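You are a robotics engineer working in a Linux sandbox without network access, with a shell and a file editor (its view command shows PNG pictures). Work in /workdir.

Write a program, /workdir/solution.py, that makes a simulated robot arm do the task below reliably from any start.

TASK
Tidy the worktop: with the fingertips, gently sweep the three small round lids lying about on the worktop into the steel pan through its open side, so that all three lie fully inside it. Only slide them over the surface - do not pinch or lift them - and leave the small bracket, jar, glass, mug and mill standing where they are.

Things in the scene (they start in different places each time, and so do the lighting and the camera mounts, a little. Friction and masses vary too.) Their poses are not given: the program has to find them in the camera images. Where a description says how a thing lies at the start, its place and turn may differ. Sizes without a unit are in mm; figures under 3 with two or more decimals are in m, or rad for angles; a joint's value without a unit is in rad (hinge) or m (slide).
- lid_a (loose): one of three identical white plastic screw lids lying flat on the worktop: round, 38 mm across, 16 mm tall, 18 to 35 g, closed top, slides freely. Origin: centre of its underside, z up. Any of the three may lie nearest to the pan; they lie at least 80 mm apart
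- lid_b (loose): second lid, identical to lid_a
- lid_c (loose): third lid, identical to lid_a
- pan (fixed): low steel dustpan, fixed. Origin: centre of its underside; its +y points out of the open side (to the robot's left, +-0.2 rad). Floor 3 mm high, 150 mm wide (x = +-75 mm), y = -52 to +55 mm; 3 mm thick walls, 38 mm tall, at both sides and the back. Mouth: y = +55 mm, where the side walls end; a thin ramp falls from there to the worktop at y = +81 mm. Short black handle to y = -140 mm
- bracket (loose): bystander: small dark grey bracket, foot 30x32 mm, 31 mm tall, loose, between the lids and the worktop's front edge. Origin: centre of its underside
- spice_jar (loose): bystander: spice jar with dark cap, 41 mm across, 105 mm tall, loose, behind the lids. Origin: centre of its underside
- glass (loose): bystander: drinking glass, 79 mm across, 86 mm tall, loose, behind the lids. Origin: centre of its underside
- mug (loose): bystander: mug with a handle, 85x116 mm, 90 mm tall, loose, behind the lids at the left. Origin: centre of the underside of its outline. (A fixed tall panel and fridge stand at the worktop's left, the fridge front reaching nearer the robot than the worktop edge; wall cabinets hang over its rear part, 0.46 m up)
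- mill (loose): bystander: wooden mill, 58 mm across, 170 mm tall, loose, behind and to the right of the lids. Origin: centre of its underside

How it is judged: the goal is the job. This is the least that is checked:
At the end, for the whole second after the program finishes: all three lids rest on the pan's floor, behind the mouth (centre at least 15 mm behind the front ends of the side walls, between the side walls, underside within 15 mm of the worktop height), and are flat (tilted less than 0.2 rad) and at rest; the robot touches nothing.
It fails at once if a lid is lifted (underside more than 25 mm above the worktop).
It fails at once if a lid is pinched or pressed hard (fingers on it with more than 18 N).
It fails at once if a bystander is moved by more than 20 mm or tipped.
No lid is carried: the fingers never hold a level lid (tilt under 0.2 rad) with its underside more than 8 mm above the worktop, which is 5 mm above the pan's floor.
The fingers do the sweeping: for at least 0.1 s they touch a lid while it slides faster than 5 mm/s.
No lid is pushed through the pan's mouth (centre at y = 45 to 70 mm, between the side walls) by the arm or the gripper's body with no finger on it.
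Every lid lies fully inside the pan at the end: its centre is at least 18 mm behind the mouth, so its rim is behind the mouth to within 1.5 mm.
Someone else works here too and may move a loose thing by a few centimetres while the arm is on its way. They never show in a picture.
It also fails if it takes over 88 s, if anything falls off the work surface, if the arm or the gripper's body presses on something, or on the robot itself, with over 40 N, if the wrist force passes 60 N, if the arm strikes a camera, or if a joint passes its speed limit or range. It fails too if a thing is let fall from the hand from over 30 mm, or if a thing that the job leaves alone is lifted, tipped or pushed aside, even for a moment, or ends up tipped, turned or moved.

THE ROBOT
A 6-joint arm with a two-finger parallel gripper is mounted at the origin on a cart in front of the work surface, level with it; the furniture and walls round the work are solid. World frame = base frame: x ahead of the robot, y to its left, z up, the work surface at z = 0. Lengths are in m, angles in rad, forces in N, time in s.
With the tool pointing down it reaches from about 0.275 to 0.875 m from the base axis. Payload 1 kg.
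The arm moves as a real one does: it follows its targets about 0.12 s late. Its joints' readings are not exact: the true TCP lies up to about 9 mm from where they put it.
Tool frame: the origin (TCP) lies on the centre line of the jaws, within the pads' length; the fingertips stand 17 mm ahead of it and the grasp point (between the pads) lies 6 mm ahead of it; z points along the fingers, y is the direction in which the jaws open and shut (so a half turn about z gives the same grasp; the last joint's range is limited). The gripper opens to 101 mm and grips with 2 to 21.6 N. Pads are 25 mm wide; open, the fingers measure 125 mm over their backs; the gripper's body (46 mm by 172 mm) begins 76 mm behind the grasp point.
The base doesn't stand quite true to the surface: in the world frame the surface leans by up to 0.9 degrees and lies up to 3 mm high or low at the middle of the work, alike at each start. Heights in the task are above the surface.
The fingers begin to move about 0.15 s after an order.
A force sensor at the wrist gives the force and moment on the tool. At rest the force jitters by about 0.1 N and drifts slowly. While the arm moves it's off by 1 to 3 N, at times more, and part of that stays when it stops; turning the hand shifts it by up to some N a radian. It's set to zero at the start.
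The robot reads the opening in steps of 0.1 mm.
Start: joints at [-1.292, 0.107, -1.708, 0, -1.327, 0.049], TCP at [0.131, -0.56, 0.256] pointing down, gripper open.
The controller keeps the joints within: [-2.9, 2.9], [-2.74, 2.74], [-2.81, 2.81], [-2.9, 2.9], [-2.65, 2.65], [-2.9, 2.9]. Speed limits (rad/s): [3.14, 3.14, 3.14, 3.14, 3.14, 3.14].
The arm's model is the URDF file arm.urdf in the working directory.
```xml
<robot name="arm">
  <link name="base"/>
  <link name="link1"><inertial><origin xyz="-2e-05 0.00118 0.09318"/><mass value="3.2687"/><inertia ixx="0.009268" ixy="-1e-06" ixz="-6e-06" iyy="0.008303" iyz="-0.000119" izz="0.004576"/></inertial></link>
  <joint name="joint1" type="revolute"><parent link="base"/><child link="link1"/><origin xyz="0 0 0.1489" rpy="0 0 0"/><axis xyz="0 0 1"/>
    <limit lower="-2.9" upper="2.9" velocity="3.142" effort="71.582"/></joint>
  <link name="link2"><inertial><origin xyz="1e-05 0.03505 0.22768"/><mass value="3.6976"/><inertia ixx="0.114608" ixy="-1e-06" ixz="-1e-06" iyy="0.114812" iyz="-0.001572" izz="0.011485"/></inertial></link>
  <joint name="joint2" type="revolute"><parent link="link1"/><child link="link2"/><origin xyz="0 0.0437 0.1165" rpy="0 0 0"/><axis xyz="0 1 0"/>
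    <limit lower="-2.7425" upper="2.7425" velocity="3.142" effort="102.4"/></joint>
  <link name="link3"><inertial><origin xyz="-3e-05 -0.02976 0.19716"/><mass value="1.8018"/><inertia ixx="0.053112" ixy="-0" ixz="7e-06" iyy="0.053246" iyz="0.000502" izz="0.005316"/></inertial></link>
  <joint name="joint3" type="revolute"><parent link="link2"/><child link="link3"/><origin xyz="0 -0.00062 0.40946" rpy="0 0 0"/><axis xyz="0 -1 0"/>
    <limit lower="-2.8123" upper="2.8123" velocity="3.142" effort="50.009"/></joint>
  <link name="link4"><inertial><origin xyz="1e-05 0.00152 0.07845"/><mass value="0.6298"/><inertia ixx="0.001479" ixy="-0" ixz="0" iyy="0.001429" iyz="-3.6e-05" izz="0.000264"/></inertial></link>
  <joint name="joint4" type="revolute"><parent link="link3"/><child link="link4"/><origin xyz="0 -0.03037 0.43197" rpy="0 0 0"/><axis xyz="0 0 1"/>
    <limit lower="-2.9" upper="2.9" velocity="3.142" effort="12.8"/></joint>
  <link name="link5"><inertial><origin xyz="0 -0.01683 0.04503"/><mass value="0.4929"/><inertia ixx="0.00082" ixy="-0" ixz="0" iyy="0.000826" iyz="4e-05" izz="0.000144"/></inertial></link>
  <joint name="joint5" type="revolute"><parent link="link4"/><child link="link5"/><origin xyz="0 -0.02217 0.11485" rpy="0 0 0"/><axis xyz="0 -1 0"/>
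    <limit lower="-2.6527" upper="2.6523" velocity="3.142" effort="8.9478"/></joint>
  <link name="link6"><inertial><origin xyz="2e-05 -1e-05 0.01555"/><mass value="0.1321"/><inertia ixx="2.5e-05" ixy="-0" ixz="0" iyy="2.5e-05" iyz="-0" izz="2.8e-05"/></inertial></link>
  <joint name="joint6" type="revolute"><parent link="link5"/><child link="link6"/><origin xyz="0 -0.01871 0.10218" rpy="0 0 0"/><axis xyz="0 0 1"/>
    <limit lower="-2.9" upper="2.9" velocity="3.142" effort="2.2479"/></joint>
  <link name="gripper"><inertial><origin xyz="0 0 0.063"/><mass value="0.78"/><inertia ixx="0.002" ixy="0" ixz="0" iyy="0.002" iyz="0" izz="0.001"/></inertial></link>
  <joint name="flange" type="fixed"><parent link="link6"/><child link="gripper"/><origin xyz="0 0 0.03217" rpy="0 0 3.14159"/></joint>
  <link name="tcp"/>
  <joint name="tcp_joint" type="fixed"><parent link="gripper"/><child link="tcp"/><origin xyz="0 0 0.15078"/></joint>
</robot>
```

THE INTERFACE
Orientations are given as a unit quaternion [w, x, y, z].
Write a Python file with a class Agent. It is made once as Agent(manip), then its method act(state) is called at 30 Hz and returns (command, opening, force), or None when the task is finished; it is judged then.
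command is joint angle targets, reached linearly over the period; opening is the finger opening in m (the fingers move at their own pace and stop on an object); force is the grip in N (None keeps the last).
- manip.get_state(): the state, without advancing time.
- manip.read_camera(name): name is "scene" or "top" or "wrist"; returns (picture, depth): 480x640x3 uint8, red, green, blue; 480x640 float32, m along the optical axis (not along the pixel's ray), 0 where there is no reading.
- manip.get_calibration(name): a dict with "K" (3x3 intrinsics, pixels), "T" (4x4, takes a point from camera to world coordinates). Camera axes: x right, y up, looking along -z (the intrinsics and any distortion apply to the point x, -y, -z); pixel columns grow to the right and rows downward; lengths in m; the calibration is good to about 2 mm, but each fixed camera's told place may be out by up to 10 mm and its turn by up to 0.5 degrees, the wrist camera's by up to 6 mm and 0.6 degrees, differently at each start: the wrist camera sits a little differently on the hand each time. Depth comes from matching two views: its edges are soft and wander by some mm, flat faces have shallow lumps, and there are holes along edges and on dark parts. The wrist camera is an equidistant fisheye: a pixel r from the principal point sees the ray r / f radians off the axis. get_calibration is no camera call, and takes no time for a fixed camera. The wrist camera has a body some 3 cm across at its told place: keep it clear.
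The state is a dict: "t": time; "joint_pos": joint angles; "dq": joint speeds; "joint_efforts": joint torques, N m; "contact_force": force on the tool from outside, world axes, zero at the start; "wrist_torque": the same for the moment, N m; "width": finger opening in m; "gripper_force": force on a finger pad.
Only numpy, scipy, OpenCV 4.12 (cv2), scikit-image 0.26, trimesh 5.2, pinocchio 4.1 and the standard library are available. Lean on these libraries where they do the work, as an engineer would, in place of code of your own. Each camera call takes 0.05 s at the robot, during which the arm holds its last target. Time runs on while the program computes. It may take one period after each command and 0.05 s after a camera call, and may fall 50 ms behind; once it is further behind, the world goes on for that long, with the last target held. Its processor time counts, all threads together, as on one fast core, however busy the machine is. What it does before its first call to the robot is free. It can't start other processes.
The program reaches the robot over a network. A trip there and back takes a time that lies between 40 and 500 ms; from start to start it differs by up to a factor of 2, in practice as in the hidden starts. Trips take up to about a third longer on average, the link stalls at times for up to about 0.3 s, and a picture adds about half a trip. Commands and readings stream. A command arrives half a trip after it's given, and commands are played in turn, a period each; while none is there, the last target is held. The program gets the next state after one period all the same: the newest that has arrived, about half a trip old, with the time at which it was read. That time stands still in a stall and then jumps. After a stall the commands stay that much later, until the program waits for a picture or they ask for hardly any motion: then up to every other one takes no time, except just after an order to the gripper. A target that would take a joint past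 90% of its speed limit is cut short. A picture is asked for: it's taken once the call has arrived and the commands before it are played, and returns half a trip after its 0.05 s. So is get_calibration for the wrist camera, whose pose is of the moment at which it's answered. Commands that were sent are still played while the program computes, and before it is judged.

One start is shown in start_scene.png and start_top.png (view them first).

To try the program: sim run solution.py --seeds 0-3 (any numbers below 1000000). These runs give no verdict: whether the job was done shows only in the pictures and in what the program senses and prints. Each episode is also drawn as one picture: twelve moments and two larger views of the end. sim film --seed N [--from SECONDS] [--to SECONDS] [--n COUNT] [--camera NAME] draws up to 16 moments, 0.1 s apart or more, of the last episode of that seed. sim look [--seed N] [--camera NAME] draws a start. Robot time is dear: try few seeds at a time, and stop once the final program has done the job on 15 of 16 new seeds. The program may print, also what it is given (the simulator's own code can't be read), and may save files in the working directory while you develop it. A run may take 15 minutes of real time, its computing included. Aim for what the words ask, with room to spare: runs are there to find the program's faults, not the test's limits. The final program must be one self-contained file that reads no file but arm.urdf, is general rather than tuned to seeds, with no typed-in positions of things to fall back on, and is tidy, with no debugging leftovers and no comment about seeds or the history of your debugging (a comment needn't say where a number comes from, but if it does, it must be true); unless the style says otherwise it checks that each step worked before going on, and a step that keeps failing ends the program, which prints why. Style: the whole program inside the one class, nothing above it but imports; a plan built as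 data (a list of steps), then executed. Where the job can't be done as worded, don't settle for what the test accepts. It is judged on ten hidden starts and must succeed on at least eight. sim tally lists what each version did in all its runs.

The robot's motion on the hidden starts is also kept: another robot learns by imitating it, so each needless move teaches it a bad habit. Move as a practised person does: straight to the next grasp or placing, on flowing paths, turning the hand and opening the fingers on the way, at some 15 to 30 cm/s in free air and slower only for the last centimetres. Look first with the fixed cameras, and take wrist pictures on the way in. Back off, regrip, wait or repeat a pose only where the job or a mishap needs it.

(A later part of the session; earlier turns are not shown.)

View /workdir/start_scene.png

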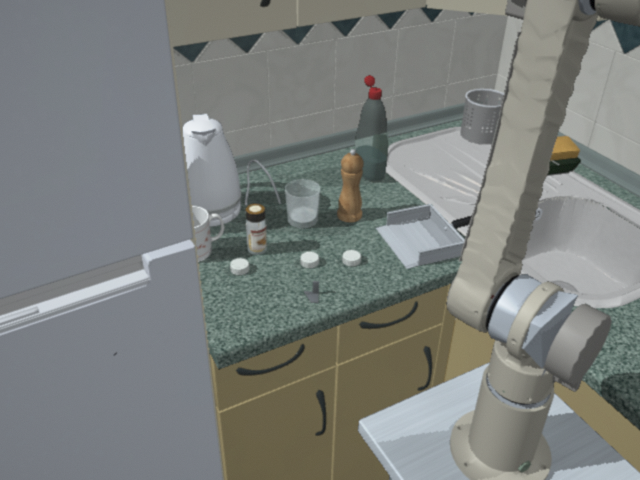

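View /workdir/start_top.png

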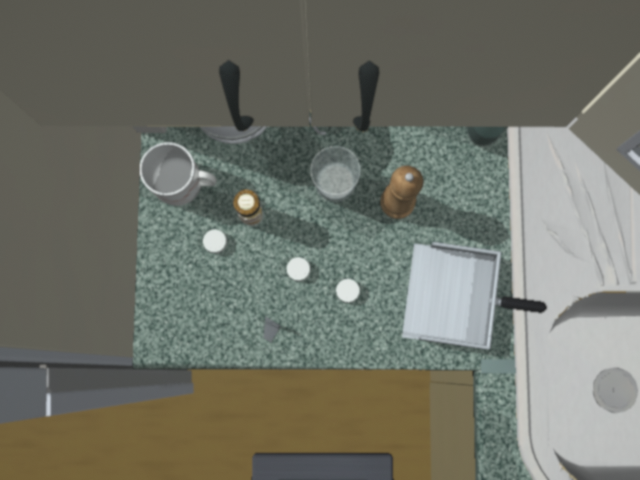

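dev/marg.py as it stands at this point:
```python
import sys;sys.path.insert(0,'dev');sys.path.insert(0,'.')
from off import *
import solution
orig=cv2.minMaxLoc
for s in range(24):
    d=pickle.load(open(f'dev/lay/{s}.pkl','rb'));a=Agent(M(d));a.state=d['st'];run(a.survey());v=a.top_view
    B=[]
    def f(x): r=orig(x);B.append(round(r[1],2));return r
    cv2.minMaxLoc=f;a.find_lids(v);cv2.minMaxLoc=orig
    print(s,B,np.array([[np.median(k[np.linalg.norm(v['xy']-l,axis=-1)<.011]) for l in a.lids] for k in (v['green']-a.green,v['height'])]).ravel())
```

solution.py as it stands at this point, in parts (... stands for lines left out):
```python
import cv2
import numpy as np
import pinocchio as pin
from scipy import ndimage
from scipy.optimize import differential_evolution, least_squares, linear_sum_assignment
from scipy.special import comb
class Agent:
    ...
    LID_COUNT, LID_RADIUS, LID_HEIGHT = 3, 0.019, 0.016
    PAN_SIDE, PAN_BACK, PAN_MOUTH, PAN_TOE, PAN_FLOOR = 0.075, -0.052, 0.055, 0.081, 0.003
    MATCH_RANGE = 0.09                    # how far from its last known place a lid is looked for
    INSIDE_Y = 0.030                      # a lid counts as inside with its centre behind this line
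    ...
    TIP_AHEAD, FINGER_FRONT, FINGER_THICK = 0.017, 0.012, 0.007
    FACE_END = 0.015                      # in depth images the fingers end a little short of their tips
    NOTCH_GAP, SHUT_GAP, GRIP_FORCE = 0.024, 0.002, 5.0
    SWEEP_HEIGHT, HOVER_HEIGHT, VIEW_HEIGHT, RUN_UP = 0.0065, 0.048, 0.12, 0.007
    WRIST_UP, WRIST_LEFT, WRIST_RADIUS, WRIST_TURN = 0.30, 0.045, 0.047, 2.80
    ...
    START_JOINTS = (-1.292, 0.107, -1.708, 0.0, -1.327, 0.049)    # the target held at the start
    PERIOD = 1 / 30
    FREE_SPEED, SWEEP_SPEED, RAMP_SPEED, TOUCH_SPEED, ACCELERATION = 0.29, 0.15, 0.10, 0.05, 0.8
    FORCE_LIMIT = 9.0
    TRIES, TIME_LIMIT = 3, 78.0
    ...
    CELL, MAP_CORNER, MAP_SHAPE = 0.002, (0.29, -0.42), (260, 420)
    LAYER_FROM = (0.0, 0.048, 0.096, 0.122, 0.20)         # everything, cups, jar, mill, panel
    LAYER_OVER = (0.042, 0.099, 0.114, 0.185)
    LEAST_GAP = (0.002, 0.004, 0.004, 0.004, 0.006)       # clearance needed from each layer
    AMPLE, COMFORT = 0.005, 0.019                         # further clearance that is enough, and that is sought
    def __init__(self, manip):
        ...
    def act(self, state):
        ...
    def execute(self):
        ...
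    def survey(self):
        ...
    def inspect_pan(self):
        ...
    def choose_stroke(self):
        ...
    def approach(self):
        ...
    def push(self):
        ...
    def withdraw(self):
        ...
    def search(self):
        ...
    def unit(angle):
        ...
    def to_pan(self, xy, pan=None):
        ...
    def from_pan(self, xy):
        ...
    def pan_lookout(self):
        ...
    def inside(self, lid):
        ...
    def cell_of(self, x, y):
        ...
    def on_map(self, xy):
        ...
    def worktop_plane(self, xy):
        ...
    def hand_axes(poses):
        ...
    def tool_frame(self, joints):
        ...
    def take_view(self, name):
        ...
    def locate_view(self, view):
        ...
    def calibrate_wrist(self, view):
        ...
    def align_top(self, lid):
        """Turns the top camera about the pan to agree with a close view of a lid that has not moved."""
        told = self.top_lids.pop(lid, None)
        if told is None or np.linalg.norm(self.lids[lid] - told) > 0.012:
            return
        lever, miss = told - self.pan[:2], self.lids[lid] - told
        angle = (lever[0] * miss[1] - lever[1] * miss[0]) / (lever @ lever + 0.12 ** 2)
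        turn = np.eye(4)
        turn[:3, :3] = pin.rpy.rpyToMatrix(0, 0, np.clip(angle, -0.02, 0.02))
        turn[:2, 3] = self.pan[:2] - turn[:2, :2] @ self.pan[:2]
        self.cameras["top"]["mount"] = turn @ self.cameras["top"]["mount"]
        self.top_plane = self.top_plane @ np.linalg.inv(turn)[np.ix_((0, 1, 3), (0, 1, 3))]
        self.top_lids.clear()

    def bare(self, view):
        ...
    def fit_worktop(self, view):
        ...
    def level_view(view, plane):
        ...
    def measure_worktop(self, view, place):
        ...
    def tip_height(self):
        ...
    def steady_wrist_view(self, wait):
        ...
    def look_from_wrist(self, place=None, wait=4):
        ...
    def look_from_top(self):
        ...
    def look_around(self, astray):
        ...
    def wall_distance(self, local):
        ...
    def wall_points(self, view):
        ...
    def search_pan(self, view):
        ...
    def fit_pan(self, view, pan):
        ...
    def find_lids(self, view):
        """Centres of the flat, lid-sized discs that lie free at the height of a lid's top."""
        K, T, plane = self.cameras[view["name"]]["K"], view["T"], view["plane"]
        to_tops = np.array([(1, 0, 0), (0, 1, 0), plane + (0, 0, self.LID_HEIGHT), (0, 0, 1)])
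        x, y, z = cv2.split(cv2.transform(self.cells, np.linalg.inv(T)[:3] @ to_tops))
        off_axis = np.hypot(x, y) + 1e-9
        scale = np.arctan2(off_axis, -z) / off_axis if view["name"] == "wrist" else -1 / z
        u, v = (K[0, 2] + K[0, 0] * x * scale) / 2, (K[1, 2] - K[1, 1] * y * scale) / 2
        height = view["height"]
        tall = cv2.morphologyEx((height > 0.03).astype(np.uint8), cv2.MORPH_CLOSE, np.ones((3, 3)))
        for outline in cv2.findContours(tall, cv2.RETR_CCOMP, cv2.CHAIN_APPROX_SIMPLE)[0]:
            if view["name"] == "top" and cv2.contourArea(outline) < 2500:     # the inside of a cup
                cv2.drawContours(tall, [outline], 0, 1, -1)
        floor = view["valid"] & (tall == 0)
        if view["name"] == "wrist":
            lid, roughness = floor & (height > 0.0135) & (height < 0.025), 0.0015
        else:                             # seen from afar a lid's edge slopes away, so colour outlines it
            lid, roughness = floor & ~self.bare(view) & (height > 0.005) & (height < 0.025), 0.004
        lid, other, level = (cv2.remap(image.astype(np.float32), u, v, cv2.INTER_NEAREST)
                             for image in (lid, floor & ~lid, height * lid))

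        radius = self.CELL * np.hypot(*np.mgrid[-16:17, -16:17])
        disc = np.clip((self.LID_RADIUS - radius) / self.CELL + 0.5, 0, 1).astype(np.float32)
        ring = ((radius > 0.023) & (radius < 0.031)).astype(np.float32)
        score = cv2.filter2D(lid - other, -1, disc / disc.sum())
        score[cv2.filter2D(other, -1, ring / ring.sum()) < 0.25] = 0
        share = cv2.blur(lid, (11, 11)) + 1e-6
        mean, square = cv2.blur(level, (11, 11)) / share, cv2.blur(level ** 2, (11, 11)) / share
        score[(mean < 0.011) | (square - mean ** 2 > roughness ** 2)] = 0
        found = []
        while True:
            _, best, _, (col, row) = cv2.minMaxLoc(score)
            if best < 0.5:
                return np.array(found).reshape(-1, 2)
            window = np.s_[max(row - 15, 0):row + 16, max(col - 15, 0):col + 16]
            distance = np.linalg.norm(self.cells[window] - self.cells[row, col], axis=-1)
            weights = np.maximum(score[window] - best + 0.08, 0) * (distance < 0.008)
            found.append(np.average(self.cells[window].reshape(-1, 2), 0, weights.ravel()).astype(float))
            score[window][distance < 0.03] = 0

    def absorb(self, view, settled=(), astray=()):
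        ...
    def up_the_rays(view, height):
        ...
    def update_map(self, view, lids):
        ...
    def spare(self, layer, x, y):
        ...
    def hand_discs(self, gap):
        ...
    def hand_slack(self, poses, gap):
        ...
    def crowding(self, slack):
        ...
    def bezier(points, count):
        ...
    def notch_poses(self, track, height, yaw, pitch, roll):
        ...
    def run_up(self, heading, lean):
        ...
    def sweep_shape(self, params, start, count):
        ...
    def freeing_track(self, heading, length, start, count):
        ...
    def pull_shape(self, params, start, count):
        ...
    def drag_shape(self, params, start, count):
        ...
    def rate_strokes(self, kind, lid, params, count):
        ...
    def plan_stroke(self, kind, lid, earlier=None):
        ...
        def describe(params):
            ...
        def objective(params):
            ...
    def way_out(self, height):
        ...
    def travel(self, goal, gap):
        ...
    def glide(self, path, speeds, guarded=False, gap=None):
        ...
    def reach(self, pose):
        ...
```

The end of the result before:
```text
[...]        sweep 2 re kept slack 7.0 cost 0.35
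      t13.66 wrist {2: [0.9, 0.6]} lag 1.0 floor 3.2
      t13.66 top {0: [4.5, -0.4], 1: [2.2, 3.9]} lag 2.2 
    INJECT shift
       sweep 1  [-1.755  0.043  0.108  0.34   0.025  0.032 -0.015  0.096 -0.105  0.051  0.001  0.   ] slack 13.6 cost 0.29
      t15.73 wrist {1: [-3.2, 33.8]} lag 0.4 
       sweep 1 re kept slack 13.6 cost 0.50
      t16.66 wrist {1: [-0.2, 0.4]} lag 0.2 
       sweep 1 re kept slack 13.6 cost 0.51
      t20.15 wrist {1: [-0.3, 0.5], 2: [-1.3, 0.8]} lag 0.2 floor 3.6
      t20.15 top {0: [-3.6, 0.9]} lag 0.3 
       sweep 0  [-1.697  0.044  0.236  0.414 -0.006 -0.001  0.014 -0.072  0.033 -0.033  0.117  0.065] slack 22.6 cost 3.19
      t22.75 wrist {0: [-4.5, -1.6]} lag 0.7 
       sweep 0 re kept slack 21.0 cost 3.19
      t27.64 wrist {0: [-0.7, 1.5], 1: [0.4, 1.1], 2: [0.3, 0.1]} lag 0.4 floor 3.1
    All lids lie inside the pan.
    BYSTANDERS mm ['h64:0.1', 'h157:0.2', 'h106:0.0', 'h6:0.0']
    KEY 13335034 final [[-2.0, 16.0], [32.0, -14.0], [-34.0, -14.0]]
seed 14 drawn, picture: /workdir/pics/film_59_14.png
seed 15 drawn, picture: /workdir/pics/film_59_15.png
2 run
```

```bash
cd /workdir; python3 - <<'E'
s=open('solution.py').read()
def rep(a,b):
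    global s
    assert s.count(a)==1,a
    s=s.replace(a,b)
rep('''            lid, roughness = floor & ~self.bare(view) & (height > 0.005) & (height < 0.025), 0.004
''','''            rim = np.where(view["green"] < self.green - 0.025, 0.005, 0.011)
            lid, roughness = floor & (height > rim) & (height < 0.025), 0.004
''')
rep('0.12 ** 2)','0.16 ** 2)')
open('solution.py','w').write(s)
E
python3 dev/marg.py | cut -c1-30 | paste - - - -; sim film --seed 14 --from 0 --to 28 --n 2 --camera top; ls -t pics | head -1; python3 -c "
import cv2,glob,os
f=max(glob.glob('pics/*'),key=os.path.getmtime);im=cv2.imread(f);print(im.shape);cv2.imwrite('dev/a.png',im)"
```

View /workdir/dev/a.png

```bash
cd /workdir; sed -n '213,$p' solution.py
```

```text
0 [0.95, 0.94, 0.93, 0.26] [-0	1 [0.99, 0.98, 0.97, 0.16] [-0	2 [0.99, 0.98, 0.9, 0.16] [-0.	3 [0.99, 0.94, 0.92, 0.31] [-0
4 [1.0, 0.96, 0.93, 0.17] [-0.	5 [0.97, 0.97, 0.9, 0.15] [-0.	6 [0.99, 0.95, 0.94, 0.2] [-0.	7 [0.95, 0.89, 0.89, 0.3] [-0.
8 [1.0, 0.97, 0.85, 0.18] [-0.	9 [0.99, 0.98, 0.95, 0.28] [-0	10 [0.94, 0.92, 0.74, 0.17] [-	11 [0.99, 0.97, 0.93, 0.16] [-
12 [1.0, 0.99, 0.96, 0.18] [-0	13 [0.97, 0.97, 0.97, 0.21] [-	14 [0.97, 0.93, 0.91, 0.17] [-	15 [0.97, 0.96, 0.85, 0.15] [-
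16 [0.99, 0.97, 0.89, 0.19] [-	17 [0.98, 0.98, 0.9, 0.15] [-0	18 [0.99, 0.98, 0.95, 0.21] [-	19 [0.99, 0.95, 0.94, 0.16] [-
20 [0.99, 0.98, 0.94, 0.11] [-	21 [0.99, 0.99, 0.81, 0.28] [-	22 [0.96, 0.95, 0.94, 0.15] [-	23 [0.97, 0.97, 0.81, 0.17] [-
picture: /workdir/pics/part_1_14.png
part_1_14.png
(450, 1200, 3)
```

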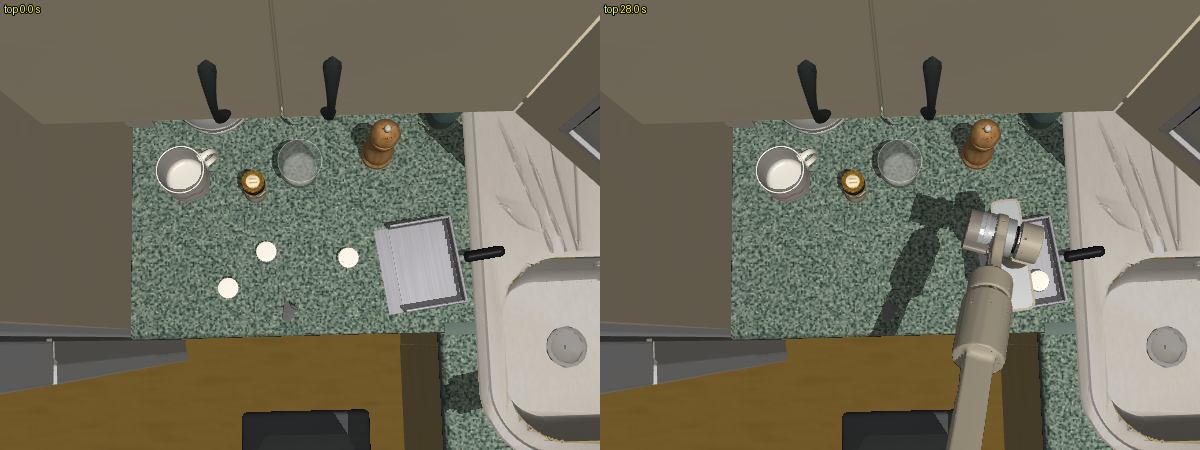

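```text
                                     np.r_[self.SWEEP_SPEED, self.SWEEP_SPEED, speeds], guarded=True)
        if not free:
            yield from self.search()
            return "the fingers met resistance"
        self.lids[lid] = track[-1]
        if all(map(self.inside, range(self.LID_COUNT))) and self.step == len(self.plan) - 2:
            return None                   # withdraw checks this one
        if self.stroke["kind"] != "sweep":
            self.plan[self.step + 1:self.step + 1] = self.plan[self.step - 2:self.step + 1]
        seen = yield from self.look_around([lid])
        if lid not in seen and lid not in (yield from self.search()):
            return "the lid is not to be seen"
        if self.stroke["kind"] == "sweep" and not self.inside(lid):
            return "the lid did not arrive in the pan"

    def withdraw(self):
        """Lifts the hand out of the pan and checks that all the lids lie inside."""
        yield from self.glide(self.way_out(self.HOVER_HEIGHT + 0.01), self.SWEEP_SPEED)
        view = yield from self.look_from_wrist()
        seen = self.absorb(view)
        if len(seen) < self.LID_COUNT:
            seen = yield from self.search()
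        count = sum(map(self.inside, seen))
        if count < self.LID_COUNT:
            return f"only {count} lids seen inside the pan"

    def search(self):
        """After a mishap, looks for the lids afresh from above the pan."""
        yield from self.travel(self.pan_lookout(), self.NOTCH_GAP)
        return (yield from self.look_around(range(self.LID_COUNT)))

    # ------------------------------------------------------------------ frames

    @staticmethod
    def unit(angle):
        return np.stack([np.cos(angle), np.sin(angle)], -1)

    def to_pan(self, xy, pan=None):
        x, y, turn = self.pan if pan is None else pan
        c, s = np.cos(turn), np.sin(turn)
        return (np.asarray(xy) - (x, y)) @ np.array([[c, -s], [s, c]])

    def from_pan(self, xy):
        x, y, turn = self.pan
        c, s = np.cos(turn), np.sin(turn)
        return np.asarray(xy) @ np.array([[c, s], [-s, c]]) + (x, y)

    def pan_lookout(self):
        """The pose from which the wrist camera sees the whole pan."""
        return np.r_[self.from_pan([-0.02, self.PAN_TOE - 0.005]), self.VIEW_HEIGHT, self.pan[2] - np.pi / 2, 0, 0]

    def inside(self, lid):
        x, y = self.to_pan(self.lids[lid])
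        return abs(x) < self.PAN_SIDE and self.PAN_BACK < y < self.INSIDE_Y

    def cell_of(self, x, y):
        return tuple(np.clip((value - corner) / self.CELL + 0.5, 0, size - 1).astype(np.int32)
                     for value, corner, size in zip((x, y), self.MAP_CORNER, self.MAP_SHAPE))

    def on_map(self, xy):
        (x0, y0), (x1, y1) = self.cells[0, 0], self.cells[-1, -1]
        return (xy[..., 0] > x0) & (xy[..., 0] < x1) & (xy[..., 1] > y0) & (xy[..., 1] < y1)

    def worktop_plane(self, xy):
        """The worktop as z = a x + b y + c near xy, blended from the wrist camera's readings."""
        if not self.planes:
            return np.zeros(3)
        weights = [1 / (np.linalg.norm(xy - where) + 0.005) for where, _ in self.planes.values()]
        return np.average([plane for _, plane in self.planes.values()], 0, weights)

    @staticmethod
    def hand_axes(poses):
        """Forward, right and up of the hand as rows; several poses run along a last axis."""
        (cy, cp, cr), (sy, sp, sr) = np.cos(poses.T[3:]), np.sin(poses.T[3:])
        rows = [(cp, -sp * sr, -sp * cr), (0, cr, -sr), (sp, cp * sr, cp * cr)]
        return np.array([(f * cy + r * sy, f * sy - r * cy, u) for f, r, u in rows])

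    def tool_frame(self, joints):
        pin.framesForwardKinematics(self.model, self.data, np.asarray(joints))
        return self.data.oMf[self.tcp].homogeneous.copy()

    # ------------------------------------------------------------------ seeing

    def take_view(self, name):
        """Takes a picture and returns its points and greenness at half resolution."""
        picture, depth = self.manip.read_camera(name)
        self.state = self.manip.get_state()
        tool = self.tool_frame(self.state["joint_pos"])
        if name not in self.cameras:
            told = self.manip.get_calibration(name)
            mount = np.array(told["T"])
            if name == "wrist":
                mount = np.linalg.inv(self.tool_frame(self.manip.get_state()["joint_pos"])) @ mount
            K = np.array(told["K"])
            v, u = np.mgrid[:depth.shape[0]:2, :depth.shape[1]:2]
            x, y = (u - K[0, 2]) / K[0, 0], (v - K[1, 2]) / K[1, 1]
            angle = np.hypot(x, y) + 1e-9
            stretch = np.tan(angle) / angle if name == "wrist" else 1
            rays = np.dstack([x * stretch, -y * stretch, -np.ones_like(x)]).astype(np.float32)
            self.cameras[name] = {"K": K.astype(np.float32), "rays": rays, "mount": mount}
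        depth = cv2.medianBlur(depth, 5)[::2, ::2]
        colour = cv2.pyrDown(picture.astype(np.float32) + 1)
        colour = cv2.GaussianBlur(colour, (0, 0), 2.0 if name == "wrist" else 0.6)
        view = {"name": name, "tool": tool, "depth": depth, "valid": depth > 0,
                "green": np.log(colour[..., 1] ** 2 / (colour[..., 0] * colour[..., 2])) / 2}
        self.locate_view(view)
        return view

    def locate_view(self, view):
        """Places the points of a view in the world and strikes out those of the hand."""
        camera, tool = self.cameras[view["name"]], view["tool"]
        view["T"] = T = tool @ camera["mount"] if view["name"] == "wrist" else camera["mount"]
        points = cv2.transform(camera["rays"] * view["depth"][..., None], T[:3])
        view["xy"], view["z"] = points[..., :2], points[..., 2]
        view["local"] = cv2.transform(points, np.linalg.inv(tool)[:3])
        x, y, z = np.moveaxis(view["local"], -1, 0)
        if view["name"] == "wrist":
            hand = (np.abs(x) < 0.018) & (np.abs(y) < self.gap / 2 + 0.014) & (z < self.TIP_AHEAD + 0.002)
            hand |= (np.abs(x) < 0.03) & (np.abs(y) < 0.09) & (z < -0.055) | (view["depth"] < 0.075)
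            hand = cv2.morphologyEx(hand.astype(np.uint8), cv2.MORPH_OPEN, np.ones((2, 2)))
        else:
            hand = ((np.abs(x) < 0.045) & (np.abs(y) < 0.105) & (z < self.TIP_AHEAD)).astype(np.uint8)
        view["valid"] = (view["depth"] > 0) & (cv2.dilate(hand, np.ones((5, 5))) == 0)

    def calibrate_wrist(self, view):
        """Shifts the wrist camera's mount so that it sees the fingertips where they really are."""
        points = view["local"][view["depth"] > 0]
        points = points[np.all(np.abs(points - (0.005, 0, 0.01)) < (0.02, 0.03, 0.018), 1)]
        pads = points[points[:, 2] < 0.006]
        if len(pads) < 60:
            return False
        front = np.percentile(pads[:, 0], 70)
        face = points[np.abs(points[:, 0] - front) < 0.001]
        middle = np.mean(np.percentile(face[face[:, 2] < 0.006, 1], [3, 97]))
        tip = np.percentile(face[:, 2], 99)
        error = np.array([front - self.FINGER_FRONT, middle, tip - self.FACE_END])
        if np.abs(error).max() > 0.012:
            return False
        self.cameras["wrist"]["mount"][:3, 3] -= error
        self.locate_view(view)
        return True

    def align_top(self, lid):
        """Turns the top camera about the pan to agree with a close view of a lid that has not moved."""
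        told = self.top_lids.pop(lid, None)
        if told is None or np.linalg.norm(self.lids[lid] - told) > 0.012:
            return
        lever, miss = told - self.pan[:2], self.lids[lid] - told
        angle = (lever[0] * miss[1] - lever[1] * miss[0]) / (lever @ lever + 0.16 ** 2)
        turn = np.eye(4)
        turn[:3, :3] = pin.rpy.rpyToMatrix(0, 0, np.clip(angle, -0.02, 0.02))
        turn[:2, 3] = self.pan[:2] - turn[:2, :2] @ self.pan[:2]
        self.cameras["top"]["mount"] = turn @ self.cameras["top"]["mount"]
        self.top_plane = self.top_plane @ np.linalg.inv(turn)[np.ix_((0, 1, 3), (0, 1, 3))]
        self.top_lids.clear()

    def bare(self, view):
        """Pixels with the colour of the worktop."""
        return view["green"] > self.green - 0.05

    def fit_worktop(self, view):
        keep = view["valid"] & self.bare(view) & self.on_map(view["xy"]) & (np.abs(view["z"]) < 0.035)
        xy, z = view["xy"][keep][::3], view["z"][keep][::3]
        terms = np.c_[xy, np.ones(len(z))]
        miss = z - np.median(z)
        for limit in (0.008, 0.004, 0.003):
            near = np.abs(miss) < limit
            plane = np.linalg.lstsq(terms[near], z[near], rcond=None)[0]
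            miss = z - terms @ plane
        return plane

    @staticmethod
    def level_view(view, plane):
        view["plane"] = plane.copy()
        view["height"] = view["z"] - cv2.transform(view["xy"], plane[None])

    def measure_worktop(self, view, place):
        plane = self.fit_worktop(view)
        self.planes[place] = (self.pose[:2].copy(), plane)
        self.pose[2] = self.tip_height()
        self.level_view(view, plane)

    def tip_height(self):
        """Height of the commanded fingertips above the worktop as now known."""
        tool = self.tool_frame(self.joints)
        tip = tool[:3, 3] + self.TIP_AHEAD * tool[:3, 2]
        return tip[2] - self.worktop_plane(tip[:2]) @ np.r_[tip[:2], 1]

    def steady_wrist_view(self, wait):
        """Holds still for some periods and takes a wrist view, again if arm or jaws had not arrived."""
        for _ in range(self.TRIES):
            for _ in range(wait):
                yield self.reach(self.pose)
            view = self.take_view("wrist")
            lag = np.linalg.norm(view["tool"][:3, 3] - self.tool_frame(self.joints)[:3, 3])
            if lag < 0.003 and abs(self.state["width"] - self.gap) < 0.003:
                break
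            wait = 6
        return view

    def look_from_wrist(self, place=None, wait=4):
        """A wrist view; given a place, the worktop's height there is measured as well."""
        view = yield from self.steady_wrist_view(wait)
        if place:
            self.measure_worktop(view, place)
        else:
            self.level_view(view, self.worktop_plane(self.pose[:2]))
        return view

    def look_from_top(self):
        """A top view with the arm, and all else that is high up, struck out."""
        view = self.take_view("top")
        self.level_view(view, self.top_plane)
        high = ((view["height"] > self.LAYER_FROM[-1] - 0.01) | (view["depth"] == 0)).astype(np.uint8)
        view["valid"] &= cv2.dilate(high, np.ones((7, 7))) == 0
        return view

    def look_around(self, astray):
        """Takes in a top view, while the arm settles, and a wrist view; returns the lids seen."""
        overview = self.look_from_top()
        seen = self.absorb((yield from self.look_from_wrist(wait=0)))
        stowed = [lid for lid in range(self.LID_COUNT) if self.inside(lid) and lid not in astray]
        return seen + self.absorb(overview, seen + stowed, astray)

    def wall_distance(self, local):
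        """Distance of points, given in the pan's frame, from the pan's three walls."""
        x, y = np.abs(local[..., 0]), local[..., 1]
        side = np.hypot(x - self.PAN_SIDE, y - np.clip(y, self.PAN_BACK, self.PAN_MOUTH))
        return np.minimum(side, np.hypot(np.maximum(x - self.PAN_SIDE, 0), y - self.PAN_BACK))

    def wall_points(self, view):
        height = view["height"]
        tall = cv2.dilate((height > 0.055).astype(np.uint8), np.ones((5, 5))) > 0
        return view["xy"][view["valid"] & self.on_map(view["xy"]) & (height > 0.018) & ~tall]

    def search_pan(self, view):
        """Rough pose of the pan, by matching the outline of its walls."""
        walls = np.zeros(self.MAP_SHAPE, np.float32)
        walls[self.cell_of(*self.wall_points(view).T)] = 1
        walls, cells = cv2.blur(walls, (3, 3))[::3, ::3], self.cells[::3, ::3]
        patch = 3 * self.CELL * np.moveaxis(np.mgrid[-17:18, -17:18], 0, -1)
        matches = []
        for turn in np.linspace(-0.2, 0.2, 5):
            distance = self.wall_distance(self.to_pan(patch, (0, 0, turn)))
            outline = (distance < 0.007) - 0.5 * ((distance > 0.012) & (distance < 0.024))
            _, score, _, (col, row) = cv2.minMaxLoc(cv2.filter2D(walls, -1, outline.astype(np.float32)))
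            matches.append((score, *cells[row, col], turn))
        return np.array(max(matches)[1:], float)

    def fit_pan(self, view, pan):
        """Pose (x, y, turn) of the pan, fitted to the wall points near a guess, or None."""
        points = self.wall_points(view)
        for reach in (0.03, 0.008):
            near = points[self.wall_distance(self.to_pan(points, pan)) < reach]
            if len(near) < 60:
                return None
            near = near[::len(near) // 400 + 1]
            pan = least_squares(lambda p: self.wall_distance(self.to_pan(near, p)), pan,
                                loss="soft_l1", f_scale=0.003, x_scale=(1, 1, 10), xtol=1e-4).x
        x, y = self.to_pan(near, pan).T
        walls = (x < 0.01 - self.PAN_SIDE, x > self.PAN_SIDE - 0.01, y < self.PAN_BACK + 0.01)
        return pan if min(np.mean(wall) for wall in walls) > 0.1 else None

    def find_lids(self, view):
        """Centres of the flat, lid-sized discs that lie free at the height of a lid's top."""
        K, T, plane = self.cameras[view["name"]]["K"], view["T"], view["plane"]
        to_tops = np.array([(1, 0, 0), (0, 1, 0), plane + (0, 0, self.LID_HEIGHT), (0, 0, 1)])
        x, y, z = cv2.split(cv2.transform(self.cells, np.linalg.inv(T)[:3] @ to_tops))
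        off_axis = np.hypot(x, y) + 1e-9
        scale = np.arctan2(off_axis, -z) / off_axis if view["name"] == "wrist" else -1 / z
        u, v = (K[0, 2] + K[0, 0] * x * scale) / 2, (K[1, 2] - K[1, 1] * y * scale) / 2
        height = view["height"]
        tall = cv2.morphologyEx((height > 0.03).astype(np.uint8), cv2.MORPH_CLOSE, np.ones((3, 3)))
        for outline in cv2.findContours(tall, cv2.RETR_CCOMP, cv2.CHAIN_APPROX_SIMPLE)[0]:
            if view["name"] == "top" and cv2.contourArea(outline) < 2500:     # the inside of a cup
                cv2.drawContours(tall, [outline], 0, 1, -1)
        floor = view["valid"] & (tall == 0)
        if view["name"] == "wrist":
            lid, roughness = floor & (height > 0.0135) & (height < 0.025), 0.0015
        else:                             # seen from afar a lid's edge slopes away, so colour outlines it
            rim = np.where(view["green"] < self.green - 0.025, 0.005, 0.011)
            lid, roughness = floor & (height > rim) & (height < 0.025), 0.004
        lid, other, level = (cv2.remap(image.astype(np.float32), u, v, cv2.INTER_NEAREST)
                             for image in (lid, floor & ~lid, height * lid))

        radius = self.CELL * np.hypot(*np.mgrid[-16:17, -16:17])
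        disc = np.clip((self.LID_RADIUS - radius) / self.CELL + 0.5, 0, 1).astype(np.float32)
        ring = ((radius > 0.023) & (radius < 0.031)).astype(np.float32)
< truncated lines 289-374 >
...lids = [(bulk > low).astype(np.uint8) for low in self.LAYER_FROM]
            layers = self.CELL * np.array([cv2.distanceTransform(1 - solid, cv2.DIST_L2, 5)
                                           - cv2.distanceTransform(solid, cv2.DIST_L2, 3) for solid in solids])
            layers[0] = np.minimum(layers[0], self.wall_distance(self.pan_cells) - 0.003)
            self.distances = np.minimum(layers, 1) - np.float32(self.LEAST_GAP)[:, None, None]
        rows, cols = self.MAP_SHAPE
        row, col = self.cell_of(x, y)
        return self.distances.take((np.int32(rows) * layer + row) * cols + col)

    def hand_discs(self, gap):
        """Level discs (forward, right, up, radius) that outline fingers, body, camera and wrist."""
        finger = gap / 2 + self.FINGER_THICK / 2
        fingers = [(f, r, 0, 0.006) for f in (-0.008, 0.008) for r in (-finger, finger)]
        edges = [(f, r, 0.085, 0.007) for f in (-0.018, 0.018)
                 for r in (-0.081, -0.063, -0.045, -0.025, 0.04, 0.081)]
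        top = [(0, r, 0.15, 0.027) for r in (-0.066, -0.03, 0.066)]
        rest = [(0, 0, 0.078, 0.026), (0, -finger - 0.015, 0.078, 0.018), (0.076, -0.018, 0.13, 0.027),
                (0.04, -0.01, 0.13, 0.025), (0, 0, self.WRIST_UP, self.WRIST_RADIUS)]
        return np.array(fingers + edges + top + rest, np.float32)

    def hand_slack(self, poses, gap):
        """Spare clearances, shaped (disc, candidate, pose), and the places of the fingers' discs."""
        discs, flat = self.discs[gap], poses.reshape(-1, 6).astype(np.float32)
        axes = self.hand_axes(flat)
        x, y, z = (discs[:, :3] @ axes[:, k] + flat[:, k] for k in range(3))
        aside = self.WRIST_LEFT / np.hypot(flat[:, 0], flat[:, 1])
        x[-1] -= aside * flat[:, 1]
        y[-1] += aside * flat[:, 0]
        layer = sum((z > over).view(np.uint8) for over in self.LAYER_OVER)
        slack = self.spare(layer, x, y) - discs[:, 3:]
        shape = (-1, *poses.shape[:2])
        return slack.reshape(shape), np.stack([x[:4].reshape(shape), y[:4].reshape(shape)], -1)

    def crowding(self, slack):
        """Cost of coming close to things, from spare clearances shaped (disc, candidate, pose)."""
        want = np.maximum(1 - slack / self.COMFORT, 0) ** 2
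        along = want.max(0) + 0.15 * want.sum(0)
        return 0.6 * along.max(1) + 1.5 * along.mean(1) + 400 * np.maximum(-slack.min(0).min(1), 0)

    @staticmethod
    def bezier(points, count):
        """Samples the Bezier curves whose control points run along the last axis but one."""
        degree = points.shape[-2] - 1
        t, k = np.linspace(0, 1, count)[:, None], np.arange(degree + 1)
        return comb(degree, k) * t ** k * (1 - t) ** (degree - k) @ points

    def notch_poses(self, track, height, yaw, pitch, roll):
        """Hand poses that hold a lid in the notch along its track."""
        reach = self.FINGER_FRONT + np.sqrt(self.LID_RADIUS ** 2 - self.NOTCH_GAP ** 2 / 4) + 0.008 * pitch
        height = height + self.FINGER_FRONT * np.sin(pitch) + self.NOTCH_GAP / 2 * np.sin(roll)
        return np.dstack([track - reach[..., None] * self.unit(yaw), height, yaw, pitch, roll])

    def run_up(self, heading, lean):
        """From landing to first touch. A leaning finger's tip is already set back from the lid."""
        return np.maximum(self.RUN_UP - 0.011 * lean, 0.003)[:, None] * self.unit(heading)

    def sweep_shape(self, params, start, count):
        """Lid tracks, hand poses, run-ups and costs of sweeps into the pan."""
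        (heading, entry, lead, tail, bend, lane, depth, crab_start, crab_mid, crab_end, pitch, roll) = params
        goal = self.from_pan(np.c_[lane, depth])
        chord = goal - start
        span = np.linalg.norm(chord, axis=1)
        first = start + (lead * span)[:, None] * self.unit(heading)
        last = goal - (tail * span)[:, None] * self.unit(self.pan[2] - np.pi / 2 + entry)
        middle = (first + last) / 2 + bend[:, None] * chord[:, ::-1] * (1, -1)
        control = np.stack([np.broadcast_to(start, goal.shape), first, middle, last, goal], 1)
        track, tangent = self.bezier(control, count), self.bezier(np.diff(control, axis=1), count)
        course = np.arctan2(tangent[..., 0], -tangent[..., 1]) - np.pi / 2
        crab = self.bezier(np.c_[crab_start, crab_mid, crab_end][..., None], count)[..., 0]
        yaw = course + crab

        # The hand is upright by the ramp, and rises with it.
        ahead = self.to_pan(track)[..., 1]
        upright = np.clip((ahead - self.PAN_TOE - self.LID_RADIUS) / 0.07, 0, 1)
        pitch = pitch[:, None] * upright ** 2 * (3 - 2 * upright)
        roll = np.broadcast_to(roll[:, None], yaw.shape)
        rise = np.interp(ahead, (self.PAN_MOUTH, self.PAN_TOE + self.LID_RADIUS), (self.PAN_FLOOR, 0))
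        poses = self.notch_poses(track, self.SWEEP_HEIGHT + rise, yaw, pitch, roll)

        steps = np.linalg.norm(np.diff(track, axis=1), axis=-1)
        turns = np.abs(np.diff(yaw, axis=1))
        cost = (6 * steps.sum(1) + 0.25 * turns.sum(1) + 0.012 * (turns ** 2 / (steps + 1e-4)).sum(1)
                + 3 * (crab ** 2).mean(1) + 1.5 * entry ** 2 + 1.5 * pitch[:, 0] + 4 * roll[:, 0])
        # Early lids go to the back and sides, to leave room for the others.
        to_follow = sum(not self.inside(i) for i in range(self.LID_COUNT)) > 1
        cost += 50 * depth - 15 * np.abs(lane) if to_follow else 25 * np.maximum(depth, 0)
        return track, poses, self.run_up(yaw[:, 0], pitch[:, 0]), cost

    def freeing_track(self, heading, length, start, count):
        """Straight tracks out into the open: lid places, fingertip heights and costs."""
        share = np.linspace(0, 1, count)
        track = start + (length[:, None] * share)[..., None] * self.unit(heading)[:, None]
        height = self.SWEEP_HEIGHT - 0.001 + 0.002 * share    # rising, a leaning finger cannot wedge the lid
        cramped = np.maximum(0.11 - self.spare(1, *track[:, -1].T), 0)
        near_pan = np.maximum(self.PAN_TOE + 0.03 - self.to_pan(track[:, -1])[:, 1], 0)
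        return track, height, 6 * length + 60 * (cramped + near_pan)

    def pull_shape(self, params, start, count):
        """The same for short pulls with the notch, the hand leaning away from what is behind."""
        heading, length, pitch, crab = params
        track, height, cost = self.freeing_track(heading, length, start, count)
        yaw, pitch, roll = (np.tile(angle[:, None], count) for angle in (heading + crab, pitch, 0 * pitch))
        poses = self.notch_poses(track, height, yaw, pitch, roll)
        return track, poses, self.run_up(yaw[:, 0], pitch[:, 0]), cost + 2 * pitch[:, 0] + 3 * crab ** 2

    def drag_shape(self, params, start, count):
        """The same for short sideways drags with the back of the shut fingers."""
        heading, length, roll = params
        track, height, cost = self.freeing_track(heading, length, start, count)
        yaw, pitch, roll = (np.tile(angle[:, None], count) for angle in (heading + np.pi / 2, 0 * roll, roll))
        back = self.SHUT_GAP / 2 + self.FINGER_THICK
        reach = self.LID_RADIUS + back * np.cos(roll) + (self.LID_HEIGHT - height) * np.tan(roll)
        poses = np.dstack([track - reach[..., None] * self.unit(heading)[:, None],
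                           height + back * np.sin(roll), yaw, pitch, roll])
        return track, poses, self.run_up(heading, roll[:, 0]), cost + 2 * roll[:, 0]

    def rate_strokes(self, kind, lid, params, count):
        """Costs, least spare clearances, lid tracks and hand poses of candidate strokes."""
        shape, gap, _ = self.kinds[kind]
        track, poses, onset, cost = shape(params, self.lids[lid], count)
        poses, track = (np.concatenate([a[:, :1], a], 1) for a in (poses, track))
        poses[:, 0, :2] -= onset

        slack, fingers = self.hand_slack(poses, gap)
        lid_slack = self.spare(0, track[..., 0], track[..., 1]) - self.LID_RADIUS
        lid_slack += np.maximum(self.AMPLE + 0.001 - lid_slack[:, :1], 0)
        # The last joint turns with the bearing of the hand, against its yaw and with its lean.
        bearing = np.arctan2(poses[..., 1], poses[..., 0])
        lean = poses[..., 4] * np.sin(poses[..., 3] - bearing) - poses[..., 5] * np.cos(poses[..., 3] - bearing)
        twist = bearing + 0.06 - poses[..., 3] + 0.6 * lean
        slack = np.concatenate([slack, [lid_slack, self.AMPLE + 0.2 * (self.WRIST_TURN - twist)]], dtype=np.float32)
        cost += self.crowding(slack)
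        least = slack.min(0).min(1)

        # Other lids may be brushed, but the fingers must not come down on one.
        for x, y in np.delete(self.lids, lid, 0).astype(np.float32):
            from_fingers = np.hypot(fingers[..., 0] - x, fingers[..., 1] - y).min(0) - self.LID_RADIUS - 0.006
            from_lid = np.hypot(track[..., 0] - x, track[..., 1] - y) - 2 * self.LID_RADIUS
            cost += 2 * np.maximum(1 - np.minimum(from_fingers, from_lid).min(1) / 0.006, 0) ** 2
            least = np.minimum(least, from_fingers[:, 0] + 0.001)
        return cost, least, track, poses

    def plan_stroke(self, kind, lid, earlier=None):
        """The best stroke of a kind for a lid; an earlier one is kept if it is still as good."""
        _, gap, bounds = self.kinds[kind]

        def describe(params):
            cost, least, track, poses = self.rate_strokes(kind, lid, params[:, None], 60)
            return {"kind": kind, "lid": lid, "params": params, "gap": gap,
                    "cost": cost[0], "slack": least[0], "track": track[0], "poses": poses[0]}

        def objective(params):
            cost, _, _, poses = self.rate_strokes(kind, lid, params, 22)
            if earlier is not None:       # the hand is already there and should turn little
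                cost += 3 * ((poses[:, 0, 3:] - self.pose[3:]) ** 2).sum(1)
            return cost

        low, high = np.transpose(bounds)
        population = self.rng.uniform(low, high, (5 * len(bounds), len(bounds)))
        if earlier is not None:
            kept = describe(earlier["params"])
            if kept["slack"] >= self.AMPLE and kept["cost"] < earlier["cost"] + 1:
                return kept
            population = earlier["params"] + 0.25 * (population - (low + high) / 2)
            population[0] = earlier["params"]
        best = differential_evolution(
            objective, bounds, init=population,
            maxiter=35, mutation=(0.4, 0.8), recombination=0.8, tol=0.005, polish=False,
            vectorized=True, updating="deferred", rng=self.rng)
        return describe(best.x)

    def way_out(self, height):
        """Poses that back the fingers away from the lid just pushed and up to a height."""
        path = np.tile(self.pose, (3, 1))
        if self.pose[2] < 0.025:
            back = -self.unit(self.pose[3] - np.pi / 2 * (self.gap == self.SHUT_GAP))
            path[1:, :2] += np.outer((0.007, 0.018), back)
            path[1:, 2] = self.pose[2] + 0.003, height
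        return path

    # ------------------------------------------------------------------ moving

    def travel(self, goal, gap):
        """Moves through free air to a pose, bowing up or toward the robot only as far as needed."""
        out = self.way_out(0.03)
        bows = np.array([(-back, 0, up, 0, 0, 0)
                         for back in (0, 0.03, 0.06, 0.1) for up in (0, 0.02, 0.05, 0.09, 0.14)])
        onward = out[2] + 1.5 * (out[2] - out[1])
        control = np.tile(np.vstack([out[2], np.linspace(onward, goal, 4)]), (len(bows), 1, 1))
        control[:, 2:4] += bows[:, None]
        routes = self.bezier(control, 30)
        slack, _ = self.hand_slack(routes, max(gap, self.gap))
        route = routes[np.argmin(self.crowding(slack) + 8 * np.linalg.norm(bows, axis=1))]
        yield from self.glide(np.vstack([out, route]), self.FREE_SPEED, gap=gap)

    def glide(self, path, speeds, guarded=False, gap=None):
        """Follows poses with rounded corners. Guarded, it stops at resistance and returns False."""
        path = np.asarray(path)
        weights = np.array([1, 1, 1, 0.17, 0.3, 0.3])
        marks = np.r_[0, np.cumsum(np.linalg.norm(np.diff(path, axis=0) * weights, axis=1) + 1e-9)]
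        if marks[-1] < 0.001:
            return True
        along = np.linspace(0, marks[-1], int(marks[-1] / 0.001) + 3)
        dense = np.column_stack([np.interp(along, marks, column) for column in path.T])
        padded = np.pad(dense, ((16, 16), (0, 0)), "reflect", reflect_type="odd")
        dense = ndimage.gaussian_filter1d(padded, 4, axis=0)[16:-16]

        # Speed profile: within the given speeds, and within the acceleration along and across the path.
        bend = np.linalg.norm(np.gradient(np.gradient(dense * weights, along, axis=0), along, axis=0), axis=1)
        square = np.minimum(np.interp(along, marks, np.broadcast_to(speeds, len(path))) ** 2,
                            self.ACCELERATION / (bend + 1e-6))
        square[[0, -1]] = 0
        gain = 2 * self.ACCELERATION * along
        square = np.minimum(np.minimum.accumulate(square - gain) + gain,
                            np.minimum.accumulate((square + gain)[::-1])[::-1] - gain)
        speed = np.sqrt(np.maximum(square, 0))
        times = np.r_[0, np.cumsum(2 * np.diff(along) / (speed[1:] + speed[:-1]))]
        ticks = np.arange(-self.PERIOD, times[-1] + 3 * self.PERIOD, self.PERIOD)
        progress = ndimage.uniform_filter1d(np.interp(ticks, times, along), 5, mode="nearest")

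        calm = np.array(self.state["contact_force"])
        strained = 0
        for mark in progress:
            self.pose = np.array([np.interp(mark, along, column) for column in dense.T])
            if gap is not None and self.pose[2] > self.HOVER_HEIGHT - 0.015:
                self.gap = gap
            yield self.reach(self.pose)
            force = np.linalg.norm(self.state["contact_force"] - calm)
            strained = strained + 1 if guarded and force > self.FORCE_LIMIT else 0
            if strained > 1:
                return False
        return True

    def reach(self, pose):
        """Joint targets for a pose, by Newton steps from the last ones."""
        forward, right, up = self.hand_axes(pose)
        rotation = np.column_stack([forward, right, -up])
        position = pose[:3] + self.TIP_AHEAD * up
        position[2] += self.worktop_plane(pose[:2]) @ np.r_[pose[:2], 1]
        for _ in range(3):
            tool = self.tool_frame(self.joints)
            error = np.r_[position - tool[:3, 3], pin.log3(rotation @ tool[:3, :3].T)]
            jacobian = pin.computeFrameJacobian(self.model, self.data, self.joints, self.tcp,
                                                pin.LOCAL_WORLD_ALIGNED)
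            self.joints = self.joints + np.linalg.solve(jacobian, error)
        return np.clip(self.joints, self.model.lowerPositionLimit + 0.02, self.model.upperPositionLimit - 0.02)
```

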